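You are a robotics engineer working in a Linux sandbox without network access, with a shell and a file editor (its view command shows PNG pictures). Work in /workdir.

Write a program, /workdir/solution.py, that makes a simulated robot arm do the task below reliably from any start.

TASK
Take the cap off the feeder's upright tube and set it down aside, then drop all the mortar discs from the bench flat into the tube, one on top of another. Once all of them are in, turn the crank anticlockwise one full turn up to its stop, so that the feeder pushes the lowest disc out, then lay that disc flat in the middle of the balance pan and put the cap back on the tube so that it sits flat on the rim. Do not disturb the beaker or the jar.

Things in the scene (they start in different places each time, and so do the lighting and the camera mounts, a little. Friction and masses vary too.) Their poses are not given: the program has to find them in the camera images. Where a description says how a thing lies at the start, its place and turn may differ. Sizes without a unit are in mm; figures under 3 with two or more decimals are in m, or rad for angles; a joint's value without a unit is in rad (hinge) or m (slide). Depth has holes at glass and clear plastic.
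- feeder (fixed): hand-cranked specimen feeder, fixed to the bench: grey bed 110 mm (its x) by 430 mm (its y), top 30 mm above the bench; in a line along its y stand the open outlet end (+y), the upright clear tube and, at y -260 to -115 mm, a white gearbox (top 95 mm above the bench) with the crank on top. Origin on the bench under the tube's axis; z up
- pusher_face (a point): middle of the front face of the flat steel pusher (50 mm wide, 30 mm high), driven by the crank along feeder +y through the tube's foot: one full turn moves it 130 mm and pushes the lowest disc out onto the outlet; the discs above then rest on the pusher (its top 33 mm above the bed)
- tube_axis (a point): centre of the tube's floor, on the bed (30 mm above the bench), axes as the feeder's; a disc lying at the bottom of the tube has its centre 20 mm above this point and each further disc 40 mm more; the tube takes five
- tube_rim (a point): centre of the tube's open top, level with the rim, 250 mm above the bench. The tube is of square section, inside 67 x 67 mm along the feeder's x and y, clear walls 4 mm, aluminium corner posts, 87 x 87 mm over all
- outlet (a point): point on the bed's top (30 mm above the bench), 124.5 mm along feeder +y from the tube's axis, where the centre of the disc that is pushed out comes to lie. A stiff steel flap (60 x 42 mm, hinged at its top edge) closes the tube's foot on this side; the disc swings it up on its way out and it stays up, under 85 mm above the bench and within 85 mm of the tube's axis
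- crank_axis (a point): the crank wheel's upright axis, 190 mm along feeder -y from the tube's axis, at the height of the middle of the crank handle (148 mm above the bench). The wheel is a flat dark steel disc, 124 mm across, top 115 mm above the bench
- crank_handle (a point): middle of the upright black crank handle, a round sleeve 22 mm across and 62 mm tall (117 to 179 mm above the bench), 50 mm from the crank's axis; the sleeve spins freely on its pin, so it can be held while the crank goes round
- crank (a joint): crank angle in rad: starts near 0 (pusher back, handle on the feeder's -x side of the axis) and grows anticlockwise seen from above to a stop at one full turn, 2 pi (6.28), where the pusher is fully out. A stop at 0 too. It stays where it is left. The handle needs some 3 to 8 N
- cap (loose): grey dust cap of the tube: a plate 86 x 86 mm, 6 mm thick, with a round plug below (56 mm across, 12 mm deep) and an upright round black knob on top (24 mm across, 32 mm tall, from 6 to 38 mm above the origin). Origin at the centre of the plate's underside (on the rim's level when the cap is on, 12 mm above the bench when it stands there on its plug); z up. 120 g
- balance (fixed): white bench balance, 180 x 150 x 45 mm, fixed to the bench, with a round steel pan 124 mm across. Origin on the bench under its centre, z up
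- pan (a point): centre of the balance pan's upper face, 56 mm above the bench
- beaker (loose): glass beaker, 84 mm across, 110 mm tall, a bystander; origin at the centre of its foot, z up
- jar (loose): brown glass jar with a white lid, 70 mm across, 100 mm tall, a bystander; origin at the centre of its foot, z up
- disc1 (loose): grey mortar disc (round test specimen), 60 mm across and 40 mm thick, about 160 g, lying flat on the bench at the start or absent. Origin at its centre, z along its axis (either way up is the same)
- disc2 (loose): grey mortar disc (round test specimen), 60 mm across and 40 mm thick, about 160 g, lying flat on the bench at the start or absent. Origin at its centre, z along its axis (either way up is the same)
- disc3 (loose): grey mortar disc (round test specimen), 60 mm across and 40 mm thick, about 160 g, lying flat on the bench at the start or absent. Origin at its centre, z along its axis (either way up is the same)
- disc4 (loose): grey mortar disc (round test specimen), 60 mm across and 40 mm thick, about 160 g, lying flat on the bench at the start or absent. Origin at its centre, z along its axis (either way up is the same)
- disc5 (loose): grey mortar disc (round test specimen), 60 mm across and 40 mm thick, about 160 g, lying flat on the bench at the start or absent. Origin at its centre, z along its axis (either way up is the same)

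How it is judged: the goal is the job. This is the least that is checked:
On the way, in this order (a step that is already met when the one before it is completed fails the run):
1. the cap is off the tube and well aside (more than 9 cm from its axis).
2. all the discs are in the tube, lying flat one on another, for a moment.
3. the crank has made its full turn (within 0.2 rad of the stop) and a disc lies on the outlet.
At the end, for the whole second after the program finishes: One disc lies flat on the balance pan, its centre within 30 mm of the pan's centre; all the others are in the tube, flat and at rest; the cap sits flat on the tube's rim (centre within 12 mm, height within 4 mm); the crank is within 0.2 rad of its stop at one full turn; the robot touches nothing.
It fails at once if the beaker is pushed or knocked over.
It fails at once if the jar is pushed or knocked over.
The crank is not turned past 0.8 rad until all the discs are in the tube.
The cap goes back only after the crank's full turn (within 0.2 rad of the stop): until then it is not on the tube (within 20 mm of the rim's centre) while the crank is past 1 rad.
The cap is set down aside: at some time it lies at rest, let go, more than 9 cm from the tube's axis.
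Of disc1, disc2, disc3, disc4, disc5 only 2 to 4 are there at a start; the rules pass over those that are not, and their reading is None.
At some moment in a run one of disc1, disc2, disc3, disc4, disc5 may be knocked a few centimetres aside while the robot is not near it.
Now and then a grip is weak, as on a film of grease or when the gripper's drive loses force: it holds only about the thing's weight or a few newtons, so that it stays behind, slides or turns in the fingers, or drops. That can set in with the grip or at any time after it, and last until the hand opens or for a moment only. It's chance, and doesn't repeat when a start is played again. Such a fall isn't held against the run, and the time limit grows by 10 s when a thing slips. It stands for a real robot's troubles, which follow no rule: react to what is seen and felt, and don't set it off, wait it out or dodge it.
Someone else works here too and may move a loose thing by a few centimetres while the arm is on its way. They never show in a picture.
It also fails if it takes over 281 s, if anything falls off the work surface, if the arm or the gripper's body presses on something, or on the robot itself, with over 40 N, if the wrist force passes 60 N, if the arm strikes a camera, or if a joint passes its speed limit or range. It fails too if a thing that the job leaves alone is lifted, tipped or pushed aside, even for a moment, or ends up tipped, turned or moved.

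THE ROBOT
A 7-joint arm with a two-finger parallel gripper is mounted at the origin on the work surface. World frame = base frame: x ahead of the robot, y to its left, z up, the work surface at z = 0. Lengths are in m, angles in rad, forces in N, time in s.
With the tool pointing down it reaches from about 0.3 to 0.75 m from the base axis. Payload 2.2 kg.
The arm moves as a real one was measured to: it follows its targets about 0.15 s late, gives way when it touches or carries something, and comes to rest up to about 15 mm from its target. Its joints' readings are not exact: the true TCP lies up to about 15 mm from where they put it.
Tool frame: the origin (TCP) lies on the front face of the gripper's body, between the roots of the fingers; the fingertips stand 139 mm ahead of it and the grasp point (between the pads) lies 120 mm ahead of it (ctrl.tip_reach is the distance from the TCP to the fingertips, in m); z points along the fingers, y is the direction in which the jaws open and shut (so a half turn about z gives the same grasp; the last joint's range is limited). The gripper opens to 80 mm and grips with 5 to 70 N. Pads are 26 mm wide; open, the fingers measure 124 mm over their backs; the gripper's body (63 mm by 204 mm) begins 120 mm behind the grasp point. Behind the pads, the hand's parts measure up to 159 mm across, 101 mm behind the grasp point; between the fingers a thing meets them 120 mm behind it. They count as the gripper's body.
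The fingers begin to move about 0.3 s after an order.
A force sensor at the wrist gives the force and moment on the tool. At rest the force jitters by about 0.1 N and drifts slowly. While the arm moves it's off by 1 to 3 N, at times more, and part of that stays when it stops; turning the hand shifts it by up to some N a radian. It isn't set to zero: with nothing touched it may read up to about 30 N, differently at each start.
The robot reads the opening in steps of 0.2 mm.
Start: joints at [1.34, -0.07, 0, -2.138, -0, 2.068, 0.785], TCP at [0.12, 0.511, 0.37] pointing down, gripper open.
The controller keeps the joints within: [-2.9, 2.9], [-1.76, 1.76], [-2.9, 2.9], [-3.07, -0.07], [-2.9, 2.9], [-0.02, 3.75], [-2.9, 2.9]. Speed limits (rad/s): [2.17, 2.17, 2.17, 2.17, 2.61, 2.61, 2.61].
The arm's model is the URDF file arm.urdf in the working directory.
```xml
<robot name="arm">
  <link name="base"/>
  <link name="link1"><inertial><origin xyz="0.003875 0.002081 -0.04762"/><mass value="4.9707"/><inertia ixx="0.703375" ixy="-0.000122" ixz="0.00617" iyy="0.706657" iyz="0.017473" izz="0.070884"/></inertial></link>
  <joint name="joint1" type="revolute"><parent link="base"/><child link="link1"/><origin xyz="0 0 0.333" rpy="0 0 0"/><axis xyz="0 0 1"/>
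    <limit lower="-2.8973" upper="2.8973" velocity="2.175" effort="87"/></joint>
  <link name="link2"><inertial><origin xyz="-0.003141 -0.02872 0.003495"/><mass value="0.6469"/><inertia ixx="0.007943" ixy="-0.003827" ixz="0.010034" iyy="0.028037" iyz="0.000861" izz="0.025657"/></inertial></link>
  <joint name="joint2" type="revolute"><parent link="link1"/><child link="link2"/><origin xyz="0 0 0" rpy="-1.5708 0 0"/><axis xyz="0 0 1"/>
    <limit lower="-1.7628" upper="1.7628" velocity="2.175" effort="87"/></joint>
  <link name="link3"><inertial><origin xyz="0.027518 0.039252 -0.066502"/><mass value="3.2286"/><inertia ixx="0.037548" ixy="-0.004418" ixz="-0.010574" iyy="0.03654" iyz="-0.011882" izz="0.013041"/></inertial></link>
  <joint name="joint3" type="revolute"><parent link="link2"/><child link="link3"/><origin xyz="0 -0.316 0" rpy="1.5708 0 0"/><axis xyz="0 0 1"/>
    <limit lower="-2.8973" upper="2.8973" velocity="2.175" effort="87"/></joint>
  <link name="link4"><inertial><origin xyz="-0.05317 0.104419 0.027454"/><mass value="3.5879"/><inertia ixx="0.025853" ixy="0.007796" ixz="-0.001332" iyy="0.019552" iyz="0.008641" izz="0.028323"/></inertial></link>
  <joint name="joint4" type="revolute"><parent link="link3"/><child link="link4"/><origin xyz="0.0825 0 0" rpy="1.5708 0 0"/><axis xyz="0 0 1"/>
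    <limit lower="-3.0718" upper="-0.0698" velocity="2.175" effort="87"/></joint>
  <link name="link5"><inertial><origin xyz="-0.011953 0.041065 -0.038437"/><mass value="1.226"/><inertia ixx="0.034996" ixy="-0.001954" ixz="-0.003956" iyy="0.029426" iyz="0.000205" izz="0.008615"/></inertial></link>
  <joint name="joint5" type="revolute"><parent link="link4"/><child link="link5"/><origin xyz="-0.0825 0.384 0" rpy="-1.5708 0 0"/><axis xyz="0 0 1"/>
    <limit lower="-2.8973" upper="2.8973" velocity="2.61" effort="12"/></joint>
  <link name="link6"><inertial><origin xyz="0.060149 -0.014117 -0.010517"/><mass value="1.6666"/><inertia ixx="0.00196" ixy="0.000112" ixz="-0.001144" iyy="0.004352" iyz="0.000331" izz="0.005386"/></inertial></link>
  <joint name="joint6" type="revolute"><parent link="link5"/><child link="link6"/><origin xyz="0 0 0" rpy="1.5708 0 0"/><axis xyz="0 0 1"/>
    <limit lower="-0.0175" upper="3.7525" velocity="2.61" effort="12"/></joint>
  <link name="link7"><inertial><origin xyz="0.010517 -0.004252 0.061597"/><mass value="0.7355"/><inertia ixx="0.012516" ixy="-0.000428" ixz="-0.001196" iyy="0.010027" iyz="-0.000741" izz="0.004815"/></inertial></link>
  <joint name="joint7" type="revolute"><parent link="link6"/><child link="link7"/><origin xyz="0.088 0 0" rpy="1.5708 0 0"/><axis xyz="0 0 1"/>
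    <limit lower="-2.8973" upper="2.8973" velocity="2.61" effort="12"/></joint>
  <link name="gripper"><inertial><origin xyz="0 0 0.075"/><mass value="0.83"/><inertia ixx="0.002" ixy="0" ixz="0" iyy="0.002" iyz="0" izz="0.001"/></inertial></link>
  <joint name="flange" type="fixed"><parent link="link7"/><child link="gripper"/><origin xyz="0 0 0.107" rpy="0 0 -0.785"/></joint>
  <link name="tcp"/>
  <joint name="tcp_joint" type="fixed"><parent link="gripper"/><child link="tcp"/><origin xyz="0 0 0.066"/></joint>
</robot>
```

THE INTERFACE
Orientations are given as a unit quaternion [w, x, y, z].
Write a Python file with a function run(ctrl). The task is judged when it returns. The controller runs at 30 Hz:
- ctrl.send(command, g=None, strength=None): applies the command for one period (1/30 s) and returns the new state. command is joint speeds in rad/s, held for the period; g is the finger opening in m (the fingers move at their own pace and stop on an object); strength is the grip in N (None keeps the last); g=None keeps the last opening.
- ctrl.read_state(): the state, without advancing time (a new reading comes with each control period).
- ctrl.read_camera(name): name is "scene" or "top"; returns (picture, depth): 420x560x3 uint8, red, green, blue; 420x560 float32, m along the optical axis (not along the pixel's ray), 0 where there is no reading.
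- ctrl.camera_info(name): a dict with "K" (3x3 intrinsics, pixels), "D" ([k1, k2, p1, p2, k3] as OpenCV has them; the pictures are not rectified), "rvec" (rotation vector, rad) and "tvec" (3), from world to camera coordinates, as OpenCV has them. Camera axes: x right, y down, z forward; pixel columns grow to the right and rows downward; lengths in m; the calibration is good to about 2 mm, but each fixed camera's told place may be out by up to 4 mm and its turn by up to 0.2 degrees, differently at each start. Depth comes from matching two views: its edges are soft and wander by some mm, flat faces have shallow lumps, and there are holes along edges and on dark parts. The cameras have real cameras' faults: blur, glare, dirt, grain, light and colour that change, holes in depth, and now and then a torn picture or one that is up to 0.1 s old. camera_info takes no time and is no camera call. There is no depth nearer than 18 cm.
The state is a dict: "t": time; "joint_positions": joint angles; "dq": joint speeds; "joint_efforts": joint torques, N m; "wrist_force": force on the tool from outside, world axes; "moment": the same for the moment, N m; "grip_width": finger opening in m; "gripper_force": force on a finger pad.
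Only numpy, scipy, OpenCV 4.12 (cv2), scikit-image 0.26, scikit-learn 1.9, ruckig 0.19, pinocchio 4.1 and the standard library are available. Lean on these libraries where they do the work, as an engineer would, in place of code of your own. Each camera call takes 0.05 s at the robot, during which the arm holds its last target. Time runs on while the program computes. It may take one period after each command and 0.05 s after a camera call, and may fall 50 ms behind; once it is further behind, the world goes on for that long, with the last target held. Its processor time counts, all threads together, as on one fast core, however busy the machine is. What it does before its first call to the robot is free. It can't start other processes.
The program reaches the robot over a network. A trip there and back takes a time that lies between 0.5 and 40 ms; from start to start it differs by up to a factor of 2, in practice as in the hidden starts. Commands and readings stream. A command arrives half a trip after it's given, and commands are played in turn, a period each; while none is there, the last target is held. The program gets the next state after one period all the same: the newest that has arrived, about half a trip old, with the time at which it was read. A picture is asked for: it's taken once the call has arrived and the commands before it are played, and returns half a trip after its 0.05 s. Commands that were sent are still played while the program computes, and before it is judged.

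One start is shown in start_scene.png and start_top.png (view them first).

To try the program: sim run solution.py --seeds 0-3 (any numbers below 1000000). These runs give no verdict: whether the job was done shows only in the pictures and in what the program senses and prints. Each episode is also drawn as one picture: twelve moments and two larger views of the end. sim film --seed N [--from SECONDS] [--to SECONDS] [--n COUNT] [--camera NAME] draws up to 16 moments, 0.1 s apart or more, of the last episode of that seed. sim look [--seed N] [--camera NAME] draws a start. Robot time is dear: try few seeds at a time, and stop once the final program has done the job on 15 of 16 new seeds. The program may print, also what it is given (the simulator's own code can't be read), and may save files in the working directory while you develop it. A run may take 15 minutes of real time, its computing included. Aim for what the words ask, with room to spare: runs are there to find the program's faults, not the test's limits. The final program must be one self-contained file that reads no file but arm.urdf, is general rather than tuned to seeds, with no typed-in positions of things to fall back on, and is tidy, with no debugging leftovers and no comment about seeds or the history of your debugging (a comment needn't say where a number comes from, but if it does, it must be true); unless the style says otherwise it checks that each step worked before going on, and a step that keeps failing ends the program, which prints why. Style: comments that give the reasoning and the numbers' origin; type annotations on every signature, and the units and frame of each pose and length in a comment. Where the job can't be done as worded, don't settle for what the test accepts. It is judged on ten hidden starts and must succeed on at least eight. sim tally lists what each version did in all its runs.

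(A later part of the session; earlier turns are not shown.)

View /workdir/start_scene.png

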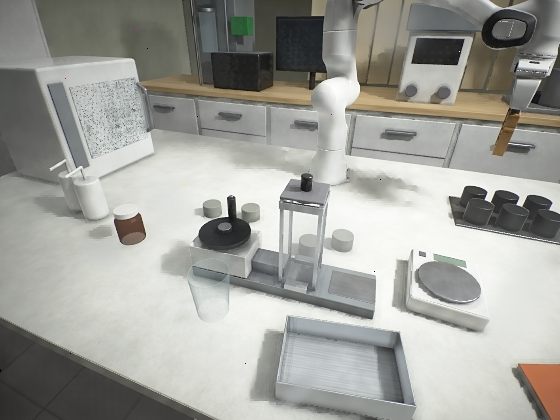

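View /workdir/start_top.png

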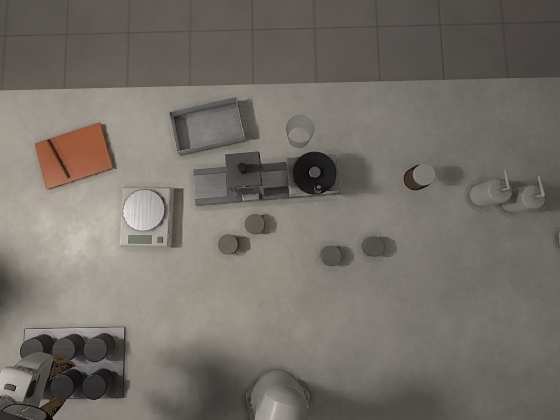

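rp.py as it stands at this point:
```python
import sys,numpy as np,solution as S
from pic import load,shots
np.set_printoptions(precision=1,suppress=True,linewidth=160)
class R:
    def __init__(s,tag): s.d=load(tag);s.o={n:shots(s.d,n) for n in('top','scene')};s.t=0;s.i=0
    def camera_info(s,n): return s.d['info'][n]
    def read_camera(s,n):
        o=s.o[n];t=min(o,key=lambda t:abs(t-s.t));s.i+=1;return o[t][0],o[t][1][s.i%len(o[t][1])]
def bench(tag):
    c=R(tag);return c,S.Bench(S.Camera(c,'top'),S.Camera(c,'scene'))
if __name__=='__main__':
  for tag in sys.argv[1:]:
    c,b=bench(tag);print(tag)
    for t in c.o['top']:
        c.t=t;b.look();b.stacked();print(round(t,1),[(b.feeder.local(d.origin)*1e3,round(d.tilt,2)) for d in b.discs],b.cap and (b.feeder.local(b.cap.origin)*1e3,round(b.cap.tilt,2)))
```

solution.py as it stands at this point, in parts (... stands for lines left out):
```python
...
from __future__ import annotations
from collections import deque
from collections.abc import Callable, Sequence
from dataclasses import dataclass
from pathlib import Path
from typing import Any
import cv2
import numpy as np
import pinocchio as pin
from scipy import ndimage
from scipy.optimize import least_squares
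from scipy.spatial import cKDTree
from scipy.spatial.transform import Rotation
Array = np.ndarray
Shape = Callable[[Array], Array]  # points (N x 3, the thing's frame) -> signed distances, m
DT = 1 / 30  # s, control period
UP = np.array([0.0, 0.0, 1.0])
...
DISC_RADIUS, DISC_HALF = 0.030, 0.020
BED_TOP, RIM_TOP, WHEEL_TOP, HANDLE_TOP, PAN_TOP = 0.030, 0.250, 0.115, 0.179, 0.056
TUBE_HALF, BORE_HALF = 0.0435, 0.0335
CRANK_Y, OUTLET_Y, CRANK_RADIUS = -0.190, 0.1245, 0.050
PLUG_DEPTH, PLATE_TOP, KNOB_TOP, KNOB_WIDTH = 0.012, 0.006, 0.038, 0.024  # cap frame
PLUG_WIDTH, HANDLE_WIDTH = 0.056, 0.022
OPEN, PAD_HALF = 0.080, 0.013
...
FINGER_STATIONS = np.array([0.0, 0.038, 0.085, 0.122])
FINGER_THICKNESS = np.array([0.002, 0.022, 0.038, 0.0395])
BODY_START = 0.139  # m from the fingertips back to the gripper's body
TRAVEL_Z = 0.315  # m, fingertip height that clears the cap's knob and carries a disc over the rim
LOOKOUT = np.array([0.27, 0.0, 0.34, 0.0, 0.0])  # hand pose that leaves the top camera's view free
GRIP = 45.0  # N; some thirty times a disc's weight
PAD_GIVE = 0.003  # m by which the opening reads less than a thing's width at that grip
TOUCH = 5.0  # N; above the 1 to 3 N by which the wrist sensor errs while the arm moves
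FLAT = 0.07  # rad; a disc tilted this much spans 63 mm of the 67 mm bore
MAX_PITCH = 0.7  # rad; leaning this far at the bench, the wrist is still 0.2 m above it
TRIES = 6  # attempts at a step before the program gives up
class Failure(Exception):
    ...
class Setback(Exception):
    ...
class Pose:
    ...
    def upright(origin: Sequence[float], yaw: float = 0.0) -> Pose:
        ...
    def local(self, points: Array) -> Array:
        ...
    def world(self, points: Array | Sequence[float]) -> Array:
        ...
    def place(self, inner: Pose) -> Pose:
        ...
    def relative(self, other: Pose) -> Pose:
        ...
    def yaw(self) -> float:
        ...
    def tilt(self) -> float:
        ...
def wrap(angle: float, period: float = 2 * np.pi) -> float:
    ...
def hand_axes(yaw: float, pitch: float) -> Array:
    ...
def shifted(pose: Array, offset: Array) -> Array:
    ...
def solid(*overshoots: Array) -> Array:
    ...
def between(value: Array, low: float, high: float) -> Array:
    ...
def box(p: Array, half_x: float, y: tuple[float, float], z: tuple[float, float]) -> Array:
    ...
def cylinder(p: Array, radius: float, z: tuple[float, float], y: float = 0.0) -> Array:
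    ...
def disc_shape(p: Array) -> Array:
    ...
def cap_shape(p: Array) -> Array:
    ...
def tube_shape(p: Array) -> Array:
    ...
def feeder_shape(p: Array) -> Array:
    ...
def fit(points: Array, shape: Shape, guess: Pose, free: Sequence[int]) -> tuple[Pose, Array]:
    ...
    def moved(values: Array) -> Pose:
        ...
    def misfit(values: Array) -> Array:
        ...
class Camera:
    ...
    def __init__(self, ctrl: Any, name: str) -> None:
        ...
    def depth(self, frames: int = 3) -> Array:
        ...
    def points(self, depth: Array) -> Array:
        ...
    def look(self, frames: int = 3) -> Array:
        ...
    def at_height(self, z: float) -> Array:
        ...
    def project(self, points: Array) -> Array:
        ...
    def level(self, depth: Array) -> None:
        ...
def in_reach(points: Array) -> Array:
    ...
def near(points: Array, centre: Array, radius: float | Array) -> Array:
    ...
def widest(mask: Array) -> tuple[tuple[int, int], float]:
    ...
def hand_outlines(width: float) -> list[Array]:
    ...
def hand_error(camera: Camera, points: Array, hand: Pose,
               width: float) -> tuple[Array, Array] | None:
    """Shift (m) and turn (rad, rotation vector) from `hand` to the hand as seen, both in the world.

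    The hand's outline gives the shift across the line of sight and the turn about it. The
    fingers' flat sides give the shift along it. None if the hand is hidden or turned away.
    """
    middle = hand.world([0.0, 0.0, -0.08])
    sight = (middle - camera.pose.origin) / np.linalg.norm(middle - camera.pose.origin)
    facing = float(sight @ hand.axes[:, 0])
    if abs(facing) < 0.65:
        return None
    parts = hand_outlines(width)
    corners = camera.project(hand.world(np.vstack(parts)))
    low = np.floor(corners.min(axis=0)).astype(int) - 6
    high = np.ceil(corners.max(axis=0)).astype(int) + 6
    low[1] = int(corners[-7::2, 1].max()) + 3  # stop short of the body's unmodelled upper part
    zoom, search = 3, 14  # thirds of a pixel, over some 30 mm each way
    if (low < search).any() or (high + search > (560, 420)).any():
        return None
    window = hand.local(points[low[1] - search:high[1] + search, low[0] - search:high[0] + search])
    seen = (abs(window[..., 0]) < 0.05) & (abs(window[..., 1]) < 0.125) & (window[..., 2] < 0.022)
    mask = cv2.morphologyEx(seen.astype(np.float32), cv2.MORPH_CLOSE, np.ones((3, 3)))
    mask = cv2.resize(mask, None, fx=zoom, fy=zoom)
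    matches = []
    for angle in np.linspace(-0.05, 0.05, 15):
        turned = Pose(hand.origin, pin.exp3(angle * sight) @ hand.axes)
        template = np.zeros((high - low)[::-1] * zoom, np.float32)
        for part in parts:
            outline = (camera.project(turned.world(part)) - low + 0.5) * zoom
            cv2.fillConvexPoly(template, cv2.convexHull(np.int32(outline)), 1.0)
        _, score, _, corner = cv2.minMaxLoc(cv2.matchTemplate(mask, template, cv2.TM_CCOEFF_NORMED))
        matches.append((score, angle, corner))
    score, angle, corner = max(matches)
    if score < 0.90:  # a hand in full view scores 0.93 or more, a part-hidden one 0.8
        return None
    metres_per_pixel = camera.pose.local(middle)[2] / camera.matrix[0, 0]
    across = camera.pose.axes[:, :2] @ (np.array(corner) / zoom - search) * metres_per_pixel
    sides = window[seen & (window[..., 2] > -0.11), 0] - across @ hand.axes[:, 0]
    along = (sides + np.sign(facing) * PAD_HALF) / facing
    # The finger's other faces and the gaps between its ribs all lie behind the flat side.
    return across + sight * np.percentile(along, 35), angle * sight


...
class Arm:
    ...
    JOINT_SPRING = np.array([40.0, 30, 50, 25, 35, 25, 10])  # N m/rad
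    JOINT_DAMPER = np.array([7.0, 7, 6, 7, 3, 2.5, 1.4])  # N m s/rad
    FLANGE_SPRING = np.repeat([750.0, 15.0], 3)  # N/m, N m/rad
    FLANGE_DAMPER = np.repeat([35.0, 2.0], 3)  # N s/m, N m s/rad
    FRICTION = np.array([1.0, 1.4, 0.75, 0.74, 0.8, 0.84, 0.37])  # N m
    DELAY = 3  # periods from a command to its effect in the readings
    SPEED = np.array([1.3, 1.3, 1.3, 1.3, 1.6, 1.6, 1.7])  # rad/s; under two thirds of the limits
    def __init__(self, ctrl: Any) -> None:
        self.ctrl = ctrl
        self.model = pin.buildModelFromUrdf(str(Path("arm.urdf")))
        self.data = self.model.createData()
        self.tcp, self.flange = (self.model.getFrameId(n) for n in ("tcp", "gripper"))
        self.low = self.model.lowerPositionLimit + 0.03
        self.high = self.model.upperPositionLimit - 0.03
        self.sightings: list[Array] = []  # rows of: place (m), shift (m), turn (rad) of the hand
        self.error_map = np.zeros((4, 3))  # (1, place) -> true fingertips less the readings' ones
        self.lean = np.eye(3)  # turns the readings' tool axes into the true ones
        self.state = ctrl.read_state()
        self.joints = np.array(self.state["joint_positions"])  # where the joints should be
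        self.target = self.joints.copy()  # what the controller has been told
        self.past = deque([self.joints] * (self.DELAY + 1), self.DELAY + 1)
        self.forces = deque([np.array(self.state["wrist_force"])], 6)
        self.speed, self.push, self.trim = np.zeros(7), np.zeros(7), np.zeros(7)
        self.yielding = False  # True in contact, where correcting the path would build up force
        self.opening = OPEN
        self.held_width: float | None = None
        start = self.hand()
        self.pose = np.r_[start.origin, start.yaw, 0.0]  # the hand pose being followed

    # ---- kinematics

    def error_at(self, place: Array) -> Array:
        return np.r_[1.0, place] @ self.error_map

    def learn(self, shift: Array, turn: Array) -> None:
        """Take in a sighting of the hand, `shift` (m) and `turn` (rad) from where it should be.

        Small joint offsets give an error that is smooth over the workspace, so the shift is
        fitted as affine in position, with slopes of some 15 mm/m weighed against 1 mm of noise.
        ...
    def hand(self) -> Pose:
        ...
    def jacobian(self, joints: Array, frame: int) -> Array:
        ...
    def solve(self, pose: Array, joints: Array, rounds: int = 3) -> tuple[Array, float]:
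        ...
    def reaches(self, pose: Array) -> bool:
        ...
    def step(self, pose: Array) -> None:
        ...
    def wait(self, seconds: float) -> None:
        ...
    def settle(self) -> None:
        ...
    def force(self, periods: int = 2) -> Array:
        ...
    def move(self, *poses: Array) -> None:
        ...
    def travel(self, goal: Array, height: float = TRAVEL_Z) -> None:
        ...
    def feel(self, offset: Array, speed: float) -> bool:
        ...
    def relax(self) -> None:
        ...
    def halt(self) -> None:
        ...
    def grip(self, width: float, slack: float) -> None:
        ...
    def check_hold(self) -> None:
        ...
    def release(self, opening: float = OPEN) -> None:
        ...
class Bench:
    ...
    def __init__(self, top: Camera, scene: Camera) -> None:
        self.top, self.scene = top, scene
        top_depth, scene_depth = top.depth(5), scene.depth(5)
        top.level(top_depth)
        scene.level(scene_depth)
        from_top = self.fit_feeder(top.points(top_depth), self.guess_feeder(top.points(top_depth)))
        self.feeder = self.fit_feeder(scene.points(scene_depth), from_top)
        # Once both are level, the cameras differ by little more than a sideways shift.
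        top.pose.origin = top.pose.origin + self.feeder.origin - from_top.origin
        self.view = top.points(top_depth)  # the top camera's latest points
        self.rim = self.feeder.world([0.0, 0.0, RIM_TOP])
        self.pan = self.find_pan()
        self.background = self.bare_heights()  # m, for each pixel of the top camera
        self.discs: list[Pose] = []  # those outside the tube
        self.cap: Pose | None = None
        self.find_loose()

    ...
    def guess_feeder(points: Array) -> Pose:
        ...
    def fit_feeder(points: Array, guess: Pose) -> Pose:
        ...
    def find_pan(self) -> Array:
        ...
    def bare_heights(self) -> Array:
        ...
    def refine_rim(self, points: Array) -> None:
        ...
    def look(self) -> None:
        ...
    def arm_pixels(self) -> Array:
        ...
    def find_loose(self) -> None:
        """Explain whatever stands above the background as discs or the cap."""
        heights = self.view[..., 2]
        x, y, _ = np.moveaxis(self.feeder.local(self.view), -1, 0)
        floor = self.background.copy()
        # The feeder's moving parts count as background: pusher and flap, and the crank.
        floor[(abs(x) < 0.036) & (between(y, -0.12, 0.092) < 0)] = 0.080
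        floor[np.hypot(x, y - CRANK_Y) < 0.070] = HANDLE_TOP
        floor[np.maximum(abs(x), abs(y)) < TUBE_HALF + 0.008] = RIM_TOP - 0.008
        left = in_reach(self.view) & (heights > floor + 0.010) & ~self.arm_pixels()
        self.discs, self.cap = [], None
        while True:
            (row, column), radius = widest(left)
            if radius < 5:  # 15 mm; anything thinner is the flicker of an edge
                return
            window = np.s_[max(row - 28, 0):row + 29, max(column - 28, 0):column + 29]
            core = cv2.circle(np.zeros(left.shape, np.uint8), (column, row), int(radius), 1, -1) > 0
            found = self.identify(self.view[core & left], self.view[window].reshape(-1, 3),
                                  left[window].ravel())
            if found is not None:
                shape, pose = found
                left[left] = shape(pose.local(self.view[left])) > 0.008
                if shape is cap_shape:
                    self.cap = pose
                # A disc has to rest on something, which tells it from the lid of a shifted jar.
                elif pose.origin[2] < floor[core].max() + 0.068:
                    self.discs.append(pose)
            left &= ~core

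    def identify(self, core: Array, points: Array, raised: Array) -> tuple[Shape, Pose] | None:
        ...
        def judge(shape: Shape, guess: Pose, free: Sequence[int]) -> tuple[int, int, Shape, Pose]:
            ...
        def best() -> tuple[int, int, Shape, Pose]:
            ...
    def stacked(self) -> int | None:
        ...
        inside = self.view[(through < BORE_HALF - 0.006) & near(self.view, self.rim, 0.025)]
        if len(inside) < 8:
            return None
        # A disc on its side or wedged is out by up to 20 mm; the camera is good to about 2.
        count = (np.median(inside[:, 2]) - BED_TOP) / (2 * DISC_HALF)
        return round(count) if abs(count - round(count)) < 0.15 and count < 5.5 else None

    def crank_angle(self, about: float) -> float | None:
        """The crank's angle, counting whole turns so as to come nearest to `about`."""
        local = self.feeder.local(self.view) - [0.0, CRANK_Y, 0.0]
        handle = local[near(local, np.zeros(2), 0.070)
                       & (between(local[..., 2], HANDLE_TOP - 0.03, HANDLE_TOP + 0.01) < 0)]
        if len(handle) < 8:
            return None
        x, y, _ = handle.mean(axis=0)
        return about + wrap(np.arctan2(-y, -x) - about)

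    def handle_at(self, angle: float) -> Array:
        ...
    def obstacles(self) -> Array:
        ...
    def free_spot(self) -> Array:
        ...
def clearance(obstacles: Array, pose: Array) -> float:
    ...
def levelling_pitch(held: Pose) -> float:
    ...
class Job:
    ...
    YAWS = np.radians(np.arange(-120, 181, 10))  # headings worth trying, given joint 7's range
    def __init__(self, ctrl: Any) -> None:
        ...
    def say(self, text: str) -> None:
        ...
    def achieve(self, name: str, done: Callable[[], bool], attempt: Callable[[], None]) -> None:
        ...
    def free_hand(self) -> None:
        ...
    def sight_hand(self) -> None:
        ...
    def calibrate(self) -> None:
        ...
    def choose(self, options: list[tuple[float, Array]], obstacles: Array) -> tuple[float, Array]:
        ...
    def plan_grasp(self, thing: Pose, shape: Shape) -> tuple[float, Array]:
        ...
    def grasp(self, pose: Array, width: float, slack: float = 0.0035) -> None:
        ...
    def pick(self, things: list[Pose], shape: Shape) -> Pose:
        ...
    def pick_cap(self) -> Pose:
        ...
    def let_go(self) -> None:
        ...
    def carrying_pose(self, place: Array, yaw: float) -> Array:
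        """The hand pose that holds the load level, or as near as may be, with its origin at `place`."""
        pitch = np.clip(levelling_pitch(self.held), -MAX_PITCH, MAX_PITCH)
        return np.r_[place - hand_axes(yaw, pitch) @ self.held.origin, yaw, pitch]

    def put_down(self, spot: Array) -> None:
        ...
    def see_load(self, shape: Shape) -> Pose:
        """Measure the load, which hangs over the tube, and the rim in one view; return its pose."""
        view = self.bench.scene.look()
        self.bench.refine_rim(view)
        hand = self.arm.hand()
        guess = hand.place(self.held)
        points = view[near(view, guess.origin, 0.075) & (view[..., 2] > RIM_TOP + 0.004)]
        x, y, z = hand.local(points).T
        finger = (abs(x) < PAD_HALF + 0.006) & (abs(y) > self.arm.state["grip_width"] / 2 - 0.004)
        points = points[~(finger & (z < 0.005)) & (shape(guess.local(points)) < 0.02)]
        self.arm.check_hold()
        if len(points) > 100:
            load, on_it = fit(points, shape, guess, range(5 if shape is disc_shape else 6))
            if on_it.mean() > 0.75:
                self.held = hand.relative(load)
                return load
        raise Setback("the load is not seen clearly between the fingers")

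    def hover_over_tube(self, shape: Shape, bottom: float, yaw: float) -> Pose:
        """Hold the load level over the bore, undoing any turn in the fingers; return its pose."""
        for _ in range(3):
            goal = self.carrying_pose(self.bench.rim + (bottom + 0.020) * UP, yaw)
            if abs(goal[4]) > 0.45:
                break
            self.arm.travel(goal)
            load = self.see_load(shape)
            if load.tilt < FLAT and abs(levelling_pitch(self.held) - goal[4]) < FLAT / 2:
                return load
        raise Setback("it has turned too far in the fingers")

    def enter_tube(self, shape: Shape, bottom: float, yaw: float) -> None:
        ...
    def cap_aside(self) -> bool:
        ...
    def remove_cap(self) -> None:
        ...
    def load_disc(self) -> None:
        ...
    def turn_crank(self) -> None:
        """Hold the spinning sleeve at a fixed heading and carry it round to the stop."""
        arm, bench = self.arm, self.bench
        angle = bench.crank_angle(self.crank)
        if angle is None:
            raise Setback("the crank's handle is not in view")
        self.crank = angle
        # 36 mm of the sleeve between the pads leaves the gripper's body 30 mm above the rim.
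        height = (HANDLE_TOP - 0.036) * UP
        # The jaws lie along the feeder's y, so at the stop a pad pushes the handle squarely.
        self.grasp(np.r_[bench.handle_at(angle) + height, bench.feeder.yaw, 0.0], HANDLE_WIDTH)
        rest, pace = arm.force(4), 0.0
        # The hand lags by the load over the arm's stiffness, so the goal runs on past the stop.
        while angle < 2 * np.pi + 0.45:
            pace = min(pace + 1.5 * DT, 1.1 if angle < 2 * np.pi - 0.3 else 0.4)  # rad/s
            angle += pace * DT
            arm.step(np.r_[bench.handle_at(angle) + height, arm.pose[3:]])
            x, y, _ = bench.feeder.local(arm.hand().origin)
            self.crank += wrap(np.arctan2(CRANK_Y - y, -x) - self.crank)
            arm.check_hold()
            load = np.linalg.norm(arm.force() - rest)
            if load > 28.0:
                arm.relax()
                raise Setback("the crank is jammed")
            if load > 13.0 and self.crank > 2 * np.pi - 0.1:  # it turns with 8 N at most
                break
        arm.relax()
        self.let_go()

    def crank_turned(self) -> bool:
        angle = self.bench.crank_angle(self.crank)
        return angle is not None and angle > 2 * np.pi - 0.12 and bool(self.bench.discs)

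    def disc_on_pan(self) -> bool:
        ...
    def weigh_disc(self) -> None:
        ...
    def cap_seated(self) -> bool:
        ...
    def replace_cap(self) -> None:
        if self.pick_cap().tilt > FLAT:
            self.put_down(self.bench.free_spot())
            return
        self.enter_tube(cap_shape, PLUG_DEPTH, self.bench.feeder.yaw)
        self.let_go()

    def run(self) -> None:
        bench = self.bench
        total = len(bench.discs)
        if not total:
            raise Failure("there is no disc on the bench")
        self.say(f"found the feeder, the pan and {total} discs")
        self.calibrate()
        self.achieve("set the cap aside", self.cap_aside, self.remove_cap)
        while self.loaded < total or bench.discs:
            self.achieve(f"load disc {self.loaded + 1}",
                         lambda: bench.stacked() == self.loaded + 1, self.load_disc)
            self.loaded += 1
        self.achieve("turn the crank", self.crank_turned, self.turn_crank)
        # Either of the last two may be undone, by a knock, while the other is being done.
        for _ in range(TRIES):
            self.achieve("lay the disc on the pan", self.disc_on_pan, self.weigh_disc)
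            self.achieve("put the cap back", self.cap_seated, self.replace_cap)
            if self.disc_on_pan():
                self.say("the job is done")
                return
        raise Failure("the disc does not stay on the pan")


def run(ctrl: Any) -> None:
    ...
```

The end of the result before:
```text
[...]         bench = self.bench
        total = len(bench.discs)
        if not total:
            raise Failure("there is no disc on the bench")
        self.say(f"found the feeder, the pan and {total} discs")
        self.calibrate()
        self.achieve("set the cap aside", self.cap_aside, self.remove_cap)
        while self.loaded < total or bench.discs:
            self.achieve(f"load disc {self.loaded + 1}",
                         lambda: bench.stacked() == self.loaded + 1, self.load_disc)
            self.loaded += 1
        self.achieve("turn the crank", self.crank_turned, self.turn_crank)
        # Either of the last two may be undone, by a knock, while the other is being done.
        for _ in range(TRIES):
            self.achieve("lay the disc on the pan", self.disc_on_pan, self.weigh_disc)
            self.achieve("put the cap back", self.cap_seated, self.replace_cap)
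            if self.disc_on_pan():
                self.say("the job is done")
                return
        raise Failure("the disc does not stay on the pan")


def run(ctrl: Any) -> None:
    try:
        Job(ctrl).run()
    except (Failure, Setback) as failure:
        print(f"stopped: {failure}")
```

```bash
cd /workdir; python3 - <<'E'
s=open('solution.py').read()
def rep(a,b):
    global s
    assert s.count(a)==1,(s.count(a),a)
    s=s.replace(a,b)
rep('''"""The hand pose that holds the load level, or as near as may be, with its origin at `place`."""''','''"""The hand pose that holds the load as level as it can, at `place` (m, world)."""''')
rep('''    def error_at(self, place: Array) -> Array:
''','''    def error_at(self, place: Array) -> Array:
        """The true fingertips less where the readings put them (m, world), around `place`."""
''')
rep("# a hand in full view scores 0.93 or more, a part-hidden one 0.8","# a hand in full view scores about 0.94, a part-hidden one 0.7 to 0.88")
rep('''    def crank_angle(self, about: float) -> float | None:
        """The crank's angle, counting whole turns so as to come nearest to `about`."""''','''    def crank_angle(self, about: float) -> float:
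        """The crank's angle (rad). `about`, where it was last felt, settles the whole turns."""''')
rep('''        if len(handle) < 8:
            return None
''','''        if len(handle) < 8:  # the black handle can be one hole in the depth
            return about
''')
rep('''        angle = bench.crank_angle(self.crank)
        if angle is None:
            raise Setback("the crank's handle is not in view")
        self.crank = angle
''','''        angle = self.crank = bench.crank_angle(self.crank)
''')
rep('''        angle = self.bench.crank_angle(self.crank)
        return angle is not None and angle > 2 * np.pi - 0.12 and bool(self.bench.discs)
''','''        """The handle is within 6 mm of its stop, and a disc has come out."""
        return self.bench.crank_angle(self.crank) > 2 * np.pi - 0.12 and bool(self.bench.discs)
''')
rep('''                self.say("the job is done")
''','''                self.report()
''')
rep('''    def run(self) -> None:
        bench = self.bench
''','''    def report(self) -> None:
        """Say how things stand in the last look."""
        bench = self.bench
        disc = min(np.linalg.norm((disc.origin - bench.pan)[:2]) for disc in bench.discs)
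        cap = np.linalg.norm(bench.cap.origin - bench.rim)
        self.say(f"finished: disc {disc * 1e3:.0f} mm from the pan's centre, cap {cap * 1e3:.0f} "
                 f"mm from the rim's, crank at {bench.crank_angle(self.crank):.2f} rad")

    def run(self) -> None:
        bench = self.bench
''')
rep('''        """Measure the load, which hangs over the tube, and the rim in one view; return its pose."""''','''        """Measure the rim and the load over it in one view; return the load's world pose."""''')
rep('''        """Hold the load level over the bore, undoing any turn in the fingers; return its pose."""''','''        """Hold the load level 20 mm over the rim, undoing any turn in the fingers.

        `bottom` is how far its underside lies below its origin, m. Returns its world pose.
        """''')
rep('''        self.rim = self.feeder.world([0.0, 0.0, RIM_TOP])
        self.pan = self.find_pan()''','''        self.rim = self.feeder.world([0.0, 0.0, RIM_TOP])  # m, world: centre of the tube's mouth
        self.pan = self.find_pan()  # m, world''')
rep('''        self.opening = OPEN
        self.held_width: float | None = None''','''        self.opening = OPEN  # m, as ordered
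        self.held_width: float | None = None  # m, the opening read when the present hold began''')
open('solution.py','w').write(s)
E
awk 'length>100{print FILENAME": "FNR}' solution.py
cat > holes.py <<'E'
import numpy as np,solution as S
from rp import bench
rng=np.random.default_rng(0)
for tag in ('124174','124766','124549','126140'):
    c,b=bench(tag);out=[]
    for t in list(c.o['top'])[:3]+list(c.o['top'])[-2:]:
        c.t=t;b.look();ref=b.cap;n=len(b.discs);v=b.view.copy()
        for off,r in (((0,0),.016),((0,0),.022),((.02,.015),.018)):
            b.view=v.copy();b.view[S.near(b.top.at_height(ref.origin[2]+.02),ref.origin+[*off,0],r)]=np.nan;b.find_loose()
            out.append('miss' if b.cap is None else f'{np.linalg.norm(b.cap.origin-ref.origin)*1e3:.1f}'+('T' if b.cap.tilt>.05 else '')+('D' if len(b.discs)!=n else ''))
    print(tag,out)
E
export OMP_NUM_THREADS=1 OPENBLAS_NUM_THREADS=1; python3 holes.py
```

```text
124174 ['5.2', '10.0T', '0.5', '6.0', '10.7', '0.3', '6.1', '7.2T', '1.5', '5.3', '11.4', '0.3', '5.1', '11.0T', '1.1']
124766 ['5.0', '9.0T', '0.5', '7.1', '10.3T', '0.4', '5.1', '9.8T', '0.3', '5.6', '11.0T', '0.3', '6.8', '14.2T', '0.7']
124549 ['5.3', '6.1', '0.4', '3.7', '10.1', '0.1', '6.2', '9.7', '0.5', '5.2', '9.9', '1.5', '7.8', '10.2', '0.2']
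126140 ['6.4', '12.2T', '0.3', '5.6', '10.8', '0.4', '5.3', '9.4T', '0.3', '4.1', '8.8', '1.4', '6.8', '7.9T', '0.8']
```

```bash
cd /workdir; python3 - <<'E'
s=open('solution.py').read()
def rep(a,b):
    global s
    assert s.count(a)==1,(s.count(a),a)
    s=s.replace(a,b)
rep('''        self.discs, self.cap = [], None
        while True:
            (row, column), radius = widest(left)
''','''        holes = ndimage.binary_fill_holes(left) & np.isnan(heights)  # such as on the black knob
        self.discs, self.cap = [], None
        while True:
            (row, column), radius = widest(left | holes)
''')
rep("            left &= ~core\n","            left &= ~core\n            holes &= ~core\n")
open('solution.py','w').write(s)
E
export OMP_NUM_THREADS=1 OPENBLAS_NUM_THREADS=1; python3 holes.py; cp solution.py v1.py; sim run solution.py --seeds 100-107
```

```text
124174 ['4.8', '6.3', '0.5', '0.6', '0.7', '0.2', '1.0', '1.4', '0.4', '0.3', '0.3', '0.2', '3.8', '7.3', '1.1']
124766 ['4.6', '5.1T', '0.5', '1.1', '4.7', '0.2', '0.9', '2.9', '0.3', '1.0', '0.9', '0.3', '6.7', '6.6', '0.7']
124549 ['4.5', '7.6', '0.4', '6.1', '7.7', '0.1', '4.8', '5.4', '0.5', '4.1', '4.1', '1.5', '3.8', '10.4', '0.2']
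126140 ['6.9', '11.2T', '0.3', '3.5', '0.2', '0.3', '1.3', '3.5', '0.2', '3.0', '1.2', '1.2', '6.9', '7.3T', '0.8']
seed 100: ran (117.25 s, 1.11 s of it while the program computed)
  peaks (forces smoothed over 0.04 s; joint_speed as a share of its limit): {'wrist_N': 12.27, 'joint_speed': 0.65}; upsets: ['disc4 knocked at 8.1 s']
  printed:
       0.1 s  found the feeder, the pan and 2 discs
      21.4 s  done: set the cap aside
      36.4 s  done: load disc 1
      51.9 s  done: load disc 2
      70.5 s  done: turn the crank
      88.0 s  done: lay the disc on the pan
      95.2 s  put the cap back: it slipped out of the fingers
     115.6 s  done: put the cap back
     115.6 s  finished: disc 6 mm from the pan's centre, cap 2 mm from the rim's, crank at 6.27 rad
seed 101: ran (136.62 s, 1.71 s of it while the program computed)
  peaks (forces smoothed over 0.04 s; joint_speed as a share of its limit): {'wrist_N': 12.23, 'joint_speed': 0.62}; upsets: ['disc2 knocked at 33.8 s']
  printed:
       0.0 s  found the feeder, the pan and 4 discs
      20.1 s  done: set the cap aside
      36.5 s  done: load disc 1
      52.8 s  done: load disc 2
      68.3 s  done: load disc 3
      83.9 s  done: load disc 4
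     101.7 s  done: turn the crank
     117.4 s  done: lay the disc on the pan
     135.0 s  done: put the cap back
     135.0 s  finished: disc 0 mm from the pan's centre, cap 5 mm from the rim's, crank at 6.25 rad
seed 102: ran (44.54 s, 1.23 s of it while the program computed)
  peaks (forces smoothed over 0.04 s; joint_speed as a share of its limit): {'wrist_N': 5.3, 'joint_speed': 0.6}; upsets: ['disc3 knocked at 10.8 s', 'disc1 was moved 26 mm at 12.1 s']
  printed:
       0.0 s  found the feeder, the pan and 2 discs
      21.2 s  done: set the cap aside
      38.0 s  load disc 1: a disc does not lie flat in the tube, and is out of the fingers' reach
      39.4 s  load disc 1: a disc does not lie flat in the tube, and is out of the fingers' reach
      40.6 s  load disc 1: a disc does not lie flat in the tube, and is out of the fingers' reach
      41.2 s  load disc 1: a disc does not lie flat in the tube, and is out of the fingers' reach
      42.2 s  load disc 1: a disc does not lie flat in the tube, and is out of the fingers' reach
    stopped: could not load disc 1: a disc does not lie flat in the tube, and is out of the fingers' reach
seed 103: ran (124.64 s, 1.43 s of it while the program computed)
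  peaks (forces smoothed over 0.04 s; joint_speed as a share of its limit): {'wrist_N': 12.91, 'joint_speed': 0.62}; upsets: ['disc2 knocked at 27.3 s', 'disc1 was moved 18 mm at 38.5 s']
  printed:
       0.1 s  found the feeder, the pan and 3 discs
      21.0 s  done: set the cap aside
      36.8 s  done: load disc 1
      53.2 s  done: load disc 2
      69.8 s  done: load disc 3
      89.3 s  done: turn the crank
     106.6 s  done: lay the disc on the pan
     123.0 s  done: put the cap back
     123.0 s  finished: disc 1 mm from the pan's centre, cap 2 mm from the rim's, crank at 6.27 rad
seed 104: ran (119.37 s, 1.34 s of it while the program computed)
  peaks (forces smoothed over 0.04 s; joint_speed as a share of its limit): {'wrist_N': 13.06, 'joint_speed': 0.64}; upsets: ['disc2 knocked at 32.4 s']
  printed:
       0.0 s  found the feeder, the pan and 3 discs
      20.6 s  done: set the cap aside
      35.4 s  done: load disc 1
      51.2 s  done: load disc 2
      66.7 s  done: load disc 3
      84.7 s  done: turn the crank
     100.8 s  done: lay the disc on the pan
     117.7 s  done: put the cap back
     117.7 s  finished: disc 4 mm from the pan's centre, cap 2 mm from the rim's, crank at 6.30 rad
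seed 105: ran (148.01 s, 1.75 s of it while the program computed)
  peaks (forces smoothed over 0.04 s; joint_speed as a share of its limit): {'wrist_N': 11.78, 'joint_speed': 0.63}; upsets: ['disc1 was moved 29 mm at 13.9 s', 'disc3 knocked at 29.1 s']
  printed:
       0.0 s  found the feeder, the pan and 4 discs
      22.5 s  done: set the cap aside
      39.4 s  done: load disc 1
      56.5 s  done: load disc 2
      73.9 s  done: load disc 3
      90.3 s  done: load disc 4
     110.5 s  done: turn the crank
     127.6 s  done: lay the disc on the pan
     146.3 s  done: put the cap back
     146.3 s  finished: disc 3 mm from the pan's centre, cap 1 mm from the rim's, crank at 6.25 rad
seed 106: ran (140.71 s, 2.34 s of it while the program computed)
  peaks (forces smoothed over 0.04 s; joint_speed as a share of its limit): {'wrist_N': 13.26, 'joint_speed': 0.65}; upsets: ['disc2 knocked at 47.3 s']
  printed:
       0.0 s  found the feeder, the pan and 4 discs
      19.9 s  done: set the cap aside
      37.1 s  load disc 1: a disc does not lie flat in the tube, and is out of the fingers' reach
      37.7 s  load disc 1: a disc does not lie flat in the tube, and is out of the fingers' reach
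      38.3 s  load disc 1: a disc does not lie flat in the tube, and is out of the fingers' reach
      38.9 s  load disc 1: a disc does not lie flat in the tube, and is out of the fingers' reach
      39.6 s  load disc 1: a disc does not lie flat in the tube, and is out of the fingers' reach
      40.2 s  done: load disc 1
      56.2 s  done: load disc 2
      72.6 s  done: load disc 3
      87.9 s  done: load disc 4
     105.8 s  done: turn the crank
     122.1 s  done: lay the disc on the pan
     139.1 s  done: put the cap back
     139.1 s  finished: disc 1 mm from the pan's centre, cap 1 mm from the rim's, crank at 6.30 rad
seed 107: ran (139.79 s, 0.99 s of it while the program computed)
  peaks (forces smoothed over 0.04 s; joint_speed as a share of its limit): {'wrist_N': 12.91, 'joint_speed': 0.6}; upsets: ['disc1 knocked at 51.3 s']
  printed:
       0.0 s  found the feeder, the pan and 2 discs
      20.5 s  done: set the cap aside
      36.4 s  done: load disc 1
      53.5 s  done: load disc 2
      72.0 s  done: turn the crank
      88.3 s  done: lay the disc on the pan
     113.5 s  put the cap back: it does not go into the tube
     138.2 s  done: put the cap back
     138.2 s  finished: disc 3 mm from the pan's centre, cap 2 mm from the rim's, crank at 6.27 rad
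seed 100 drawn, picture: /workdir/pics/film_47_100.png
seed 101 drawn, picture: /workdir/pics/film_47_101.png
seed 102 drawn, picture: /workdir/pics/film_47_102.png
seed 103 drawn, picture: /workdir/pics/film_47_103.png
seed 104 drawn, picture: /workdir/pics/film_47_104.png
seed 105 drawn, picture: /workdir/pics/film_47_105.png
seed 106 drawn, picture: /workdir/pics/film_47_106.png
seed 107 drawn, picture: /workdir/pics/film_47_107.png
8 run
```

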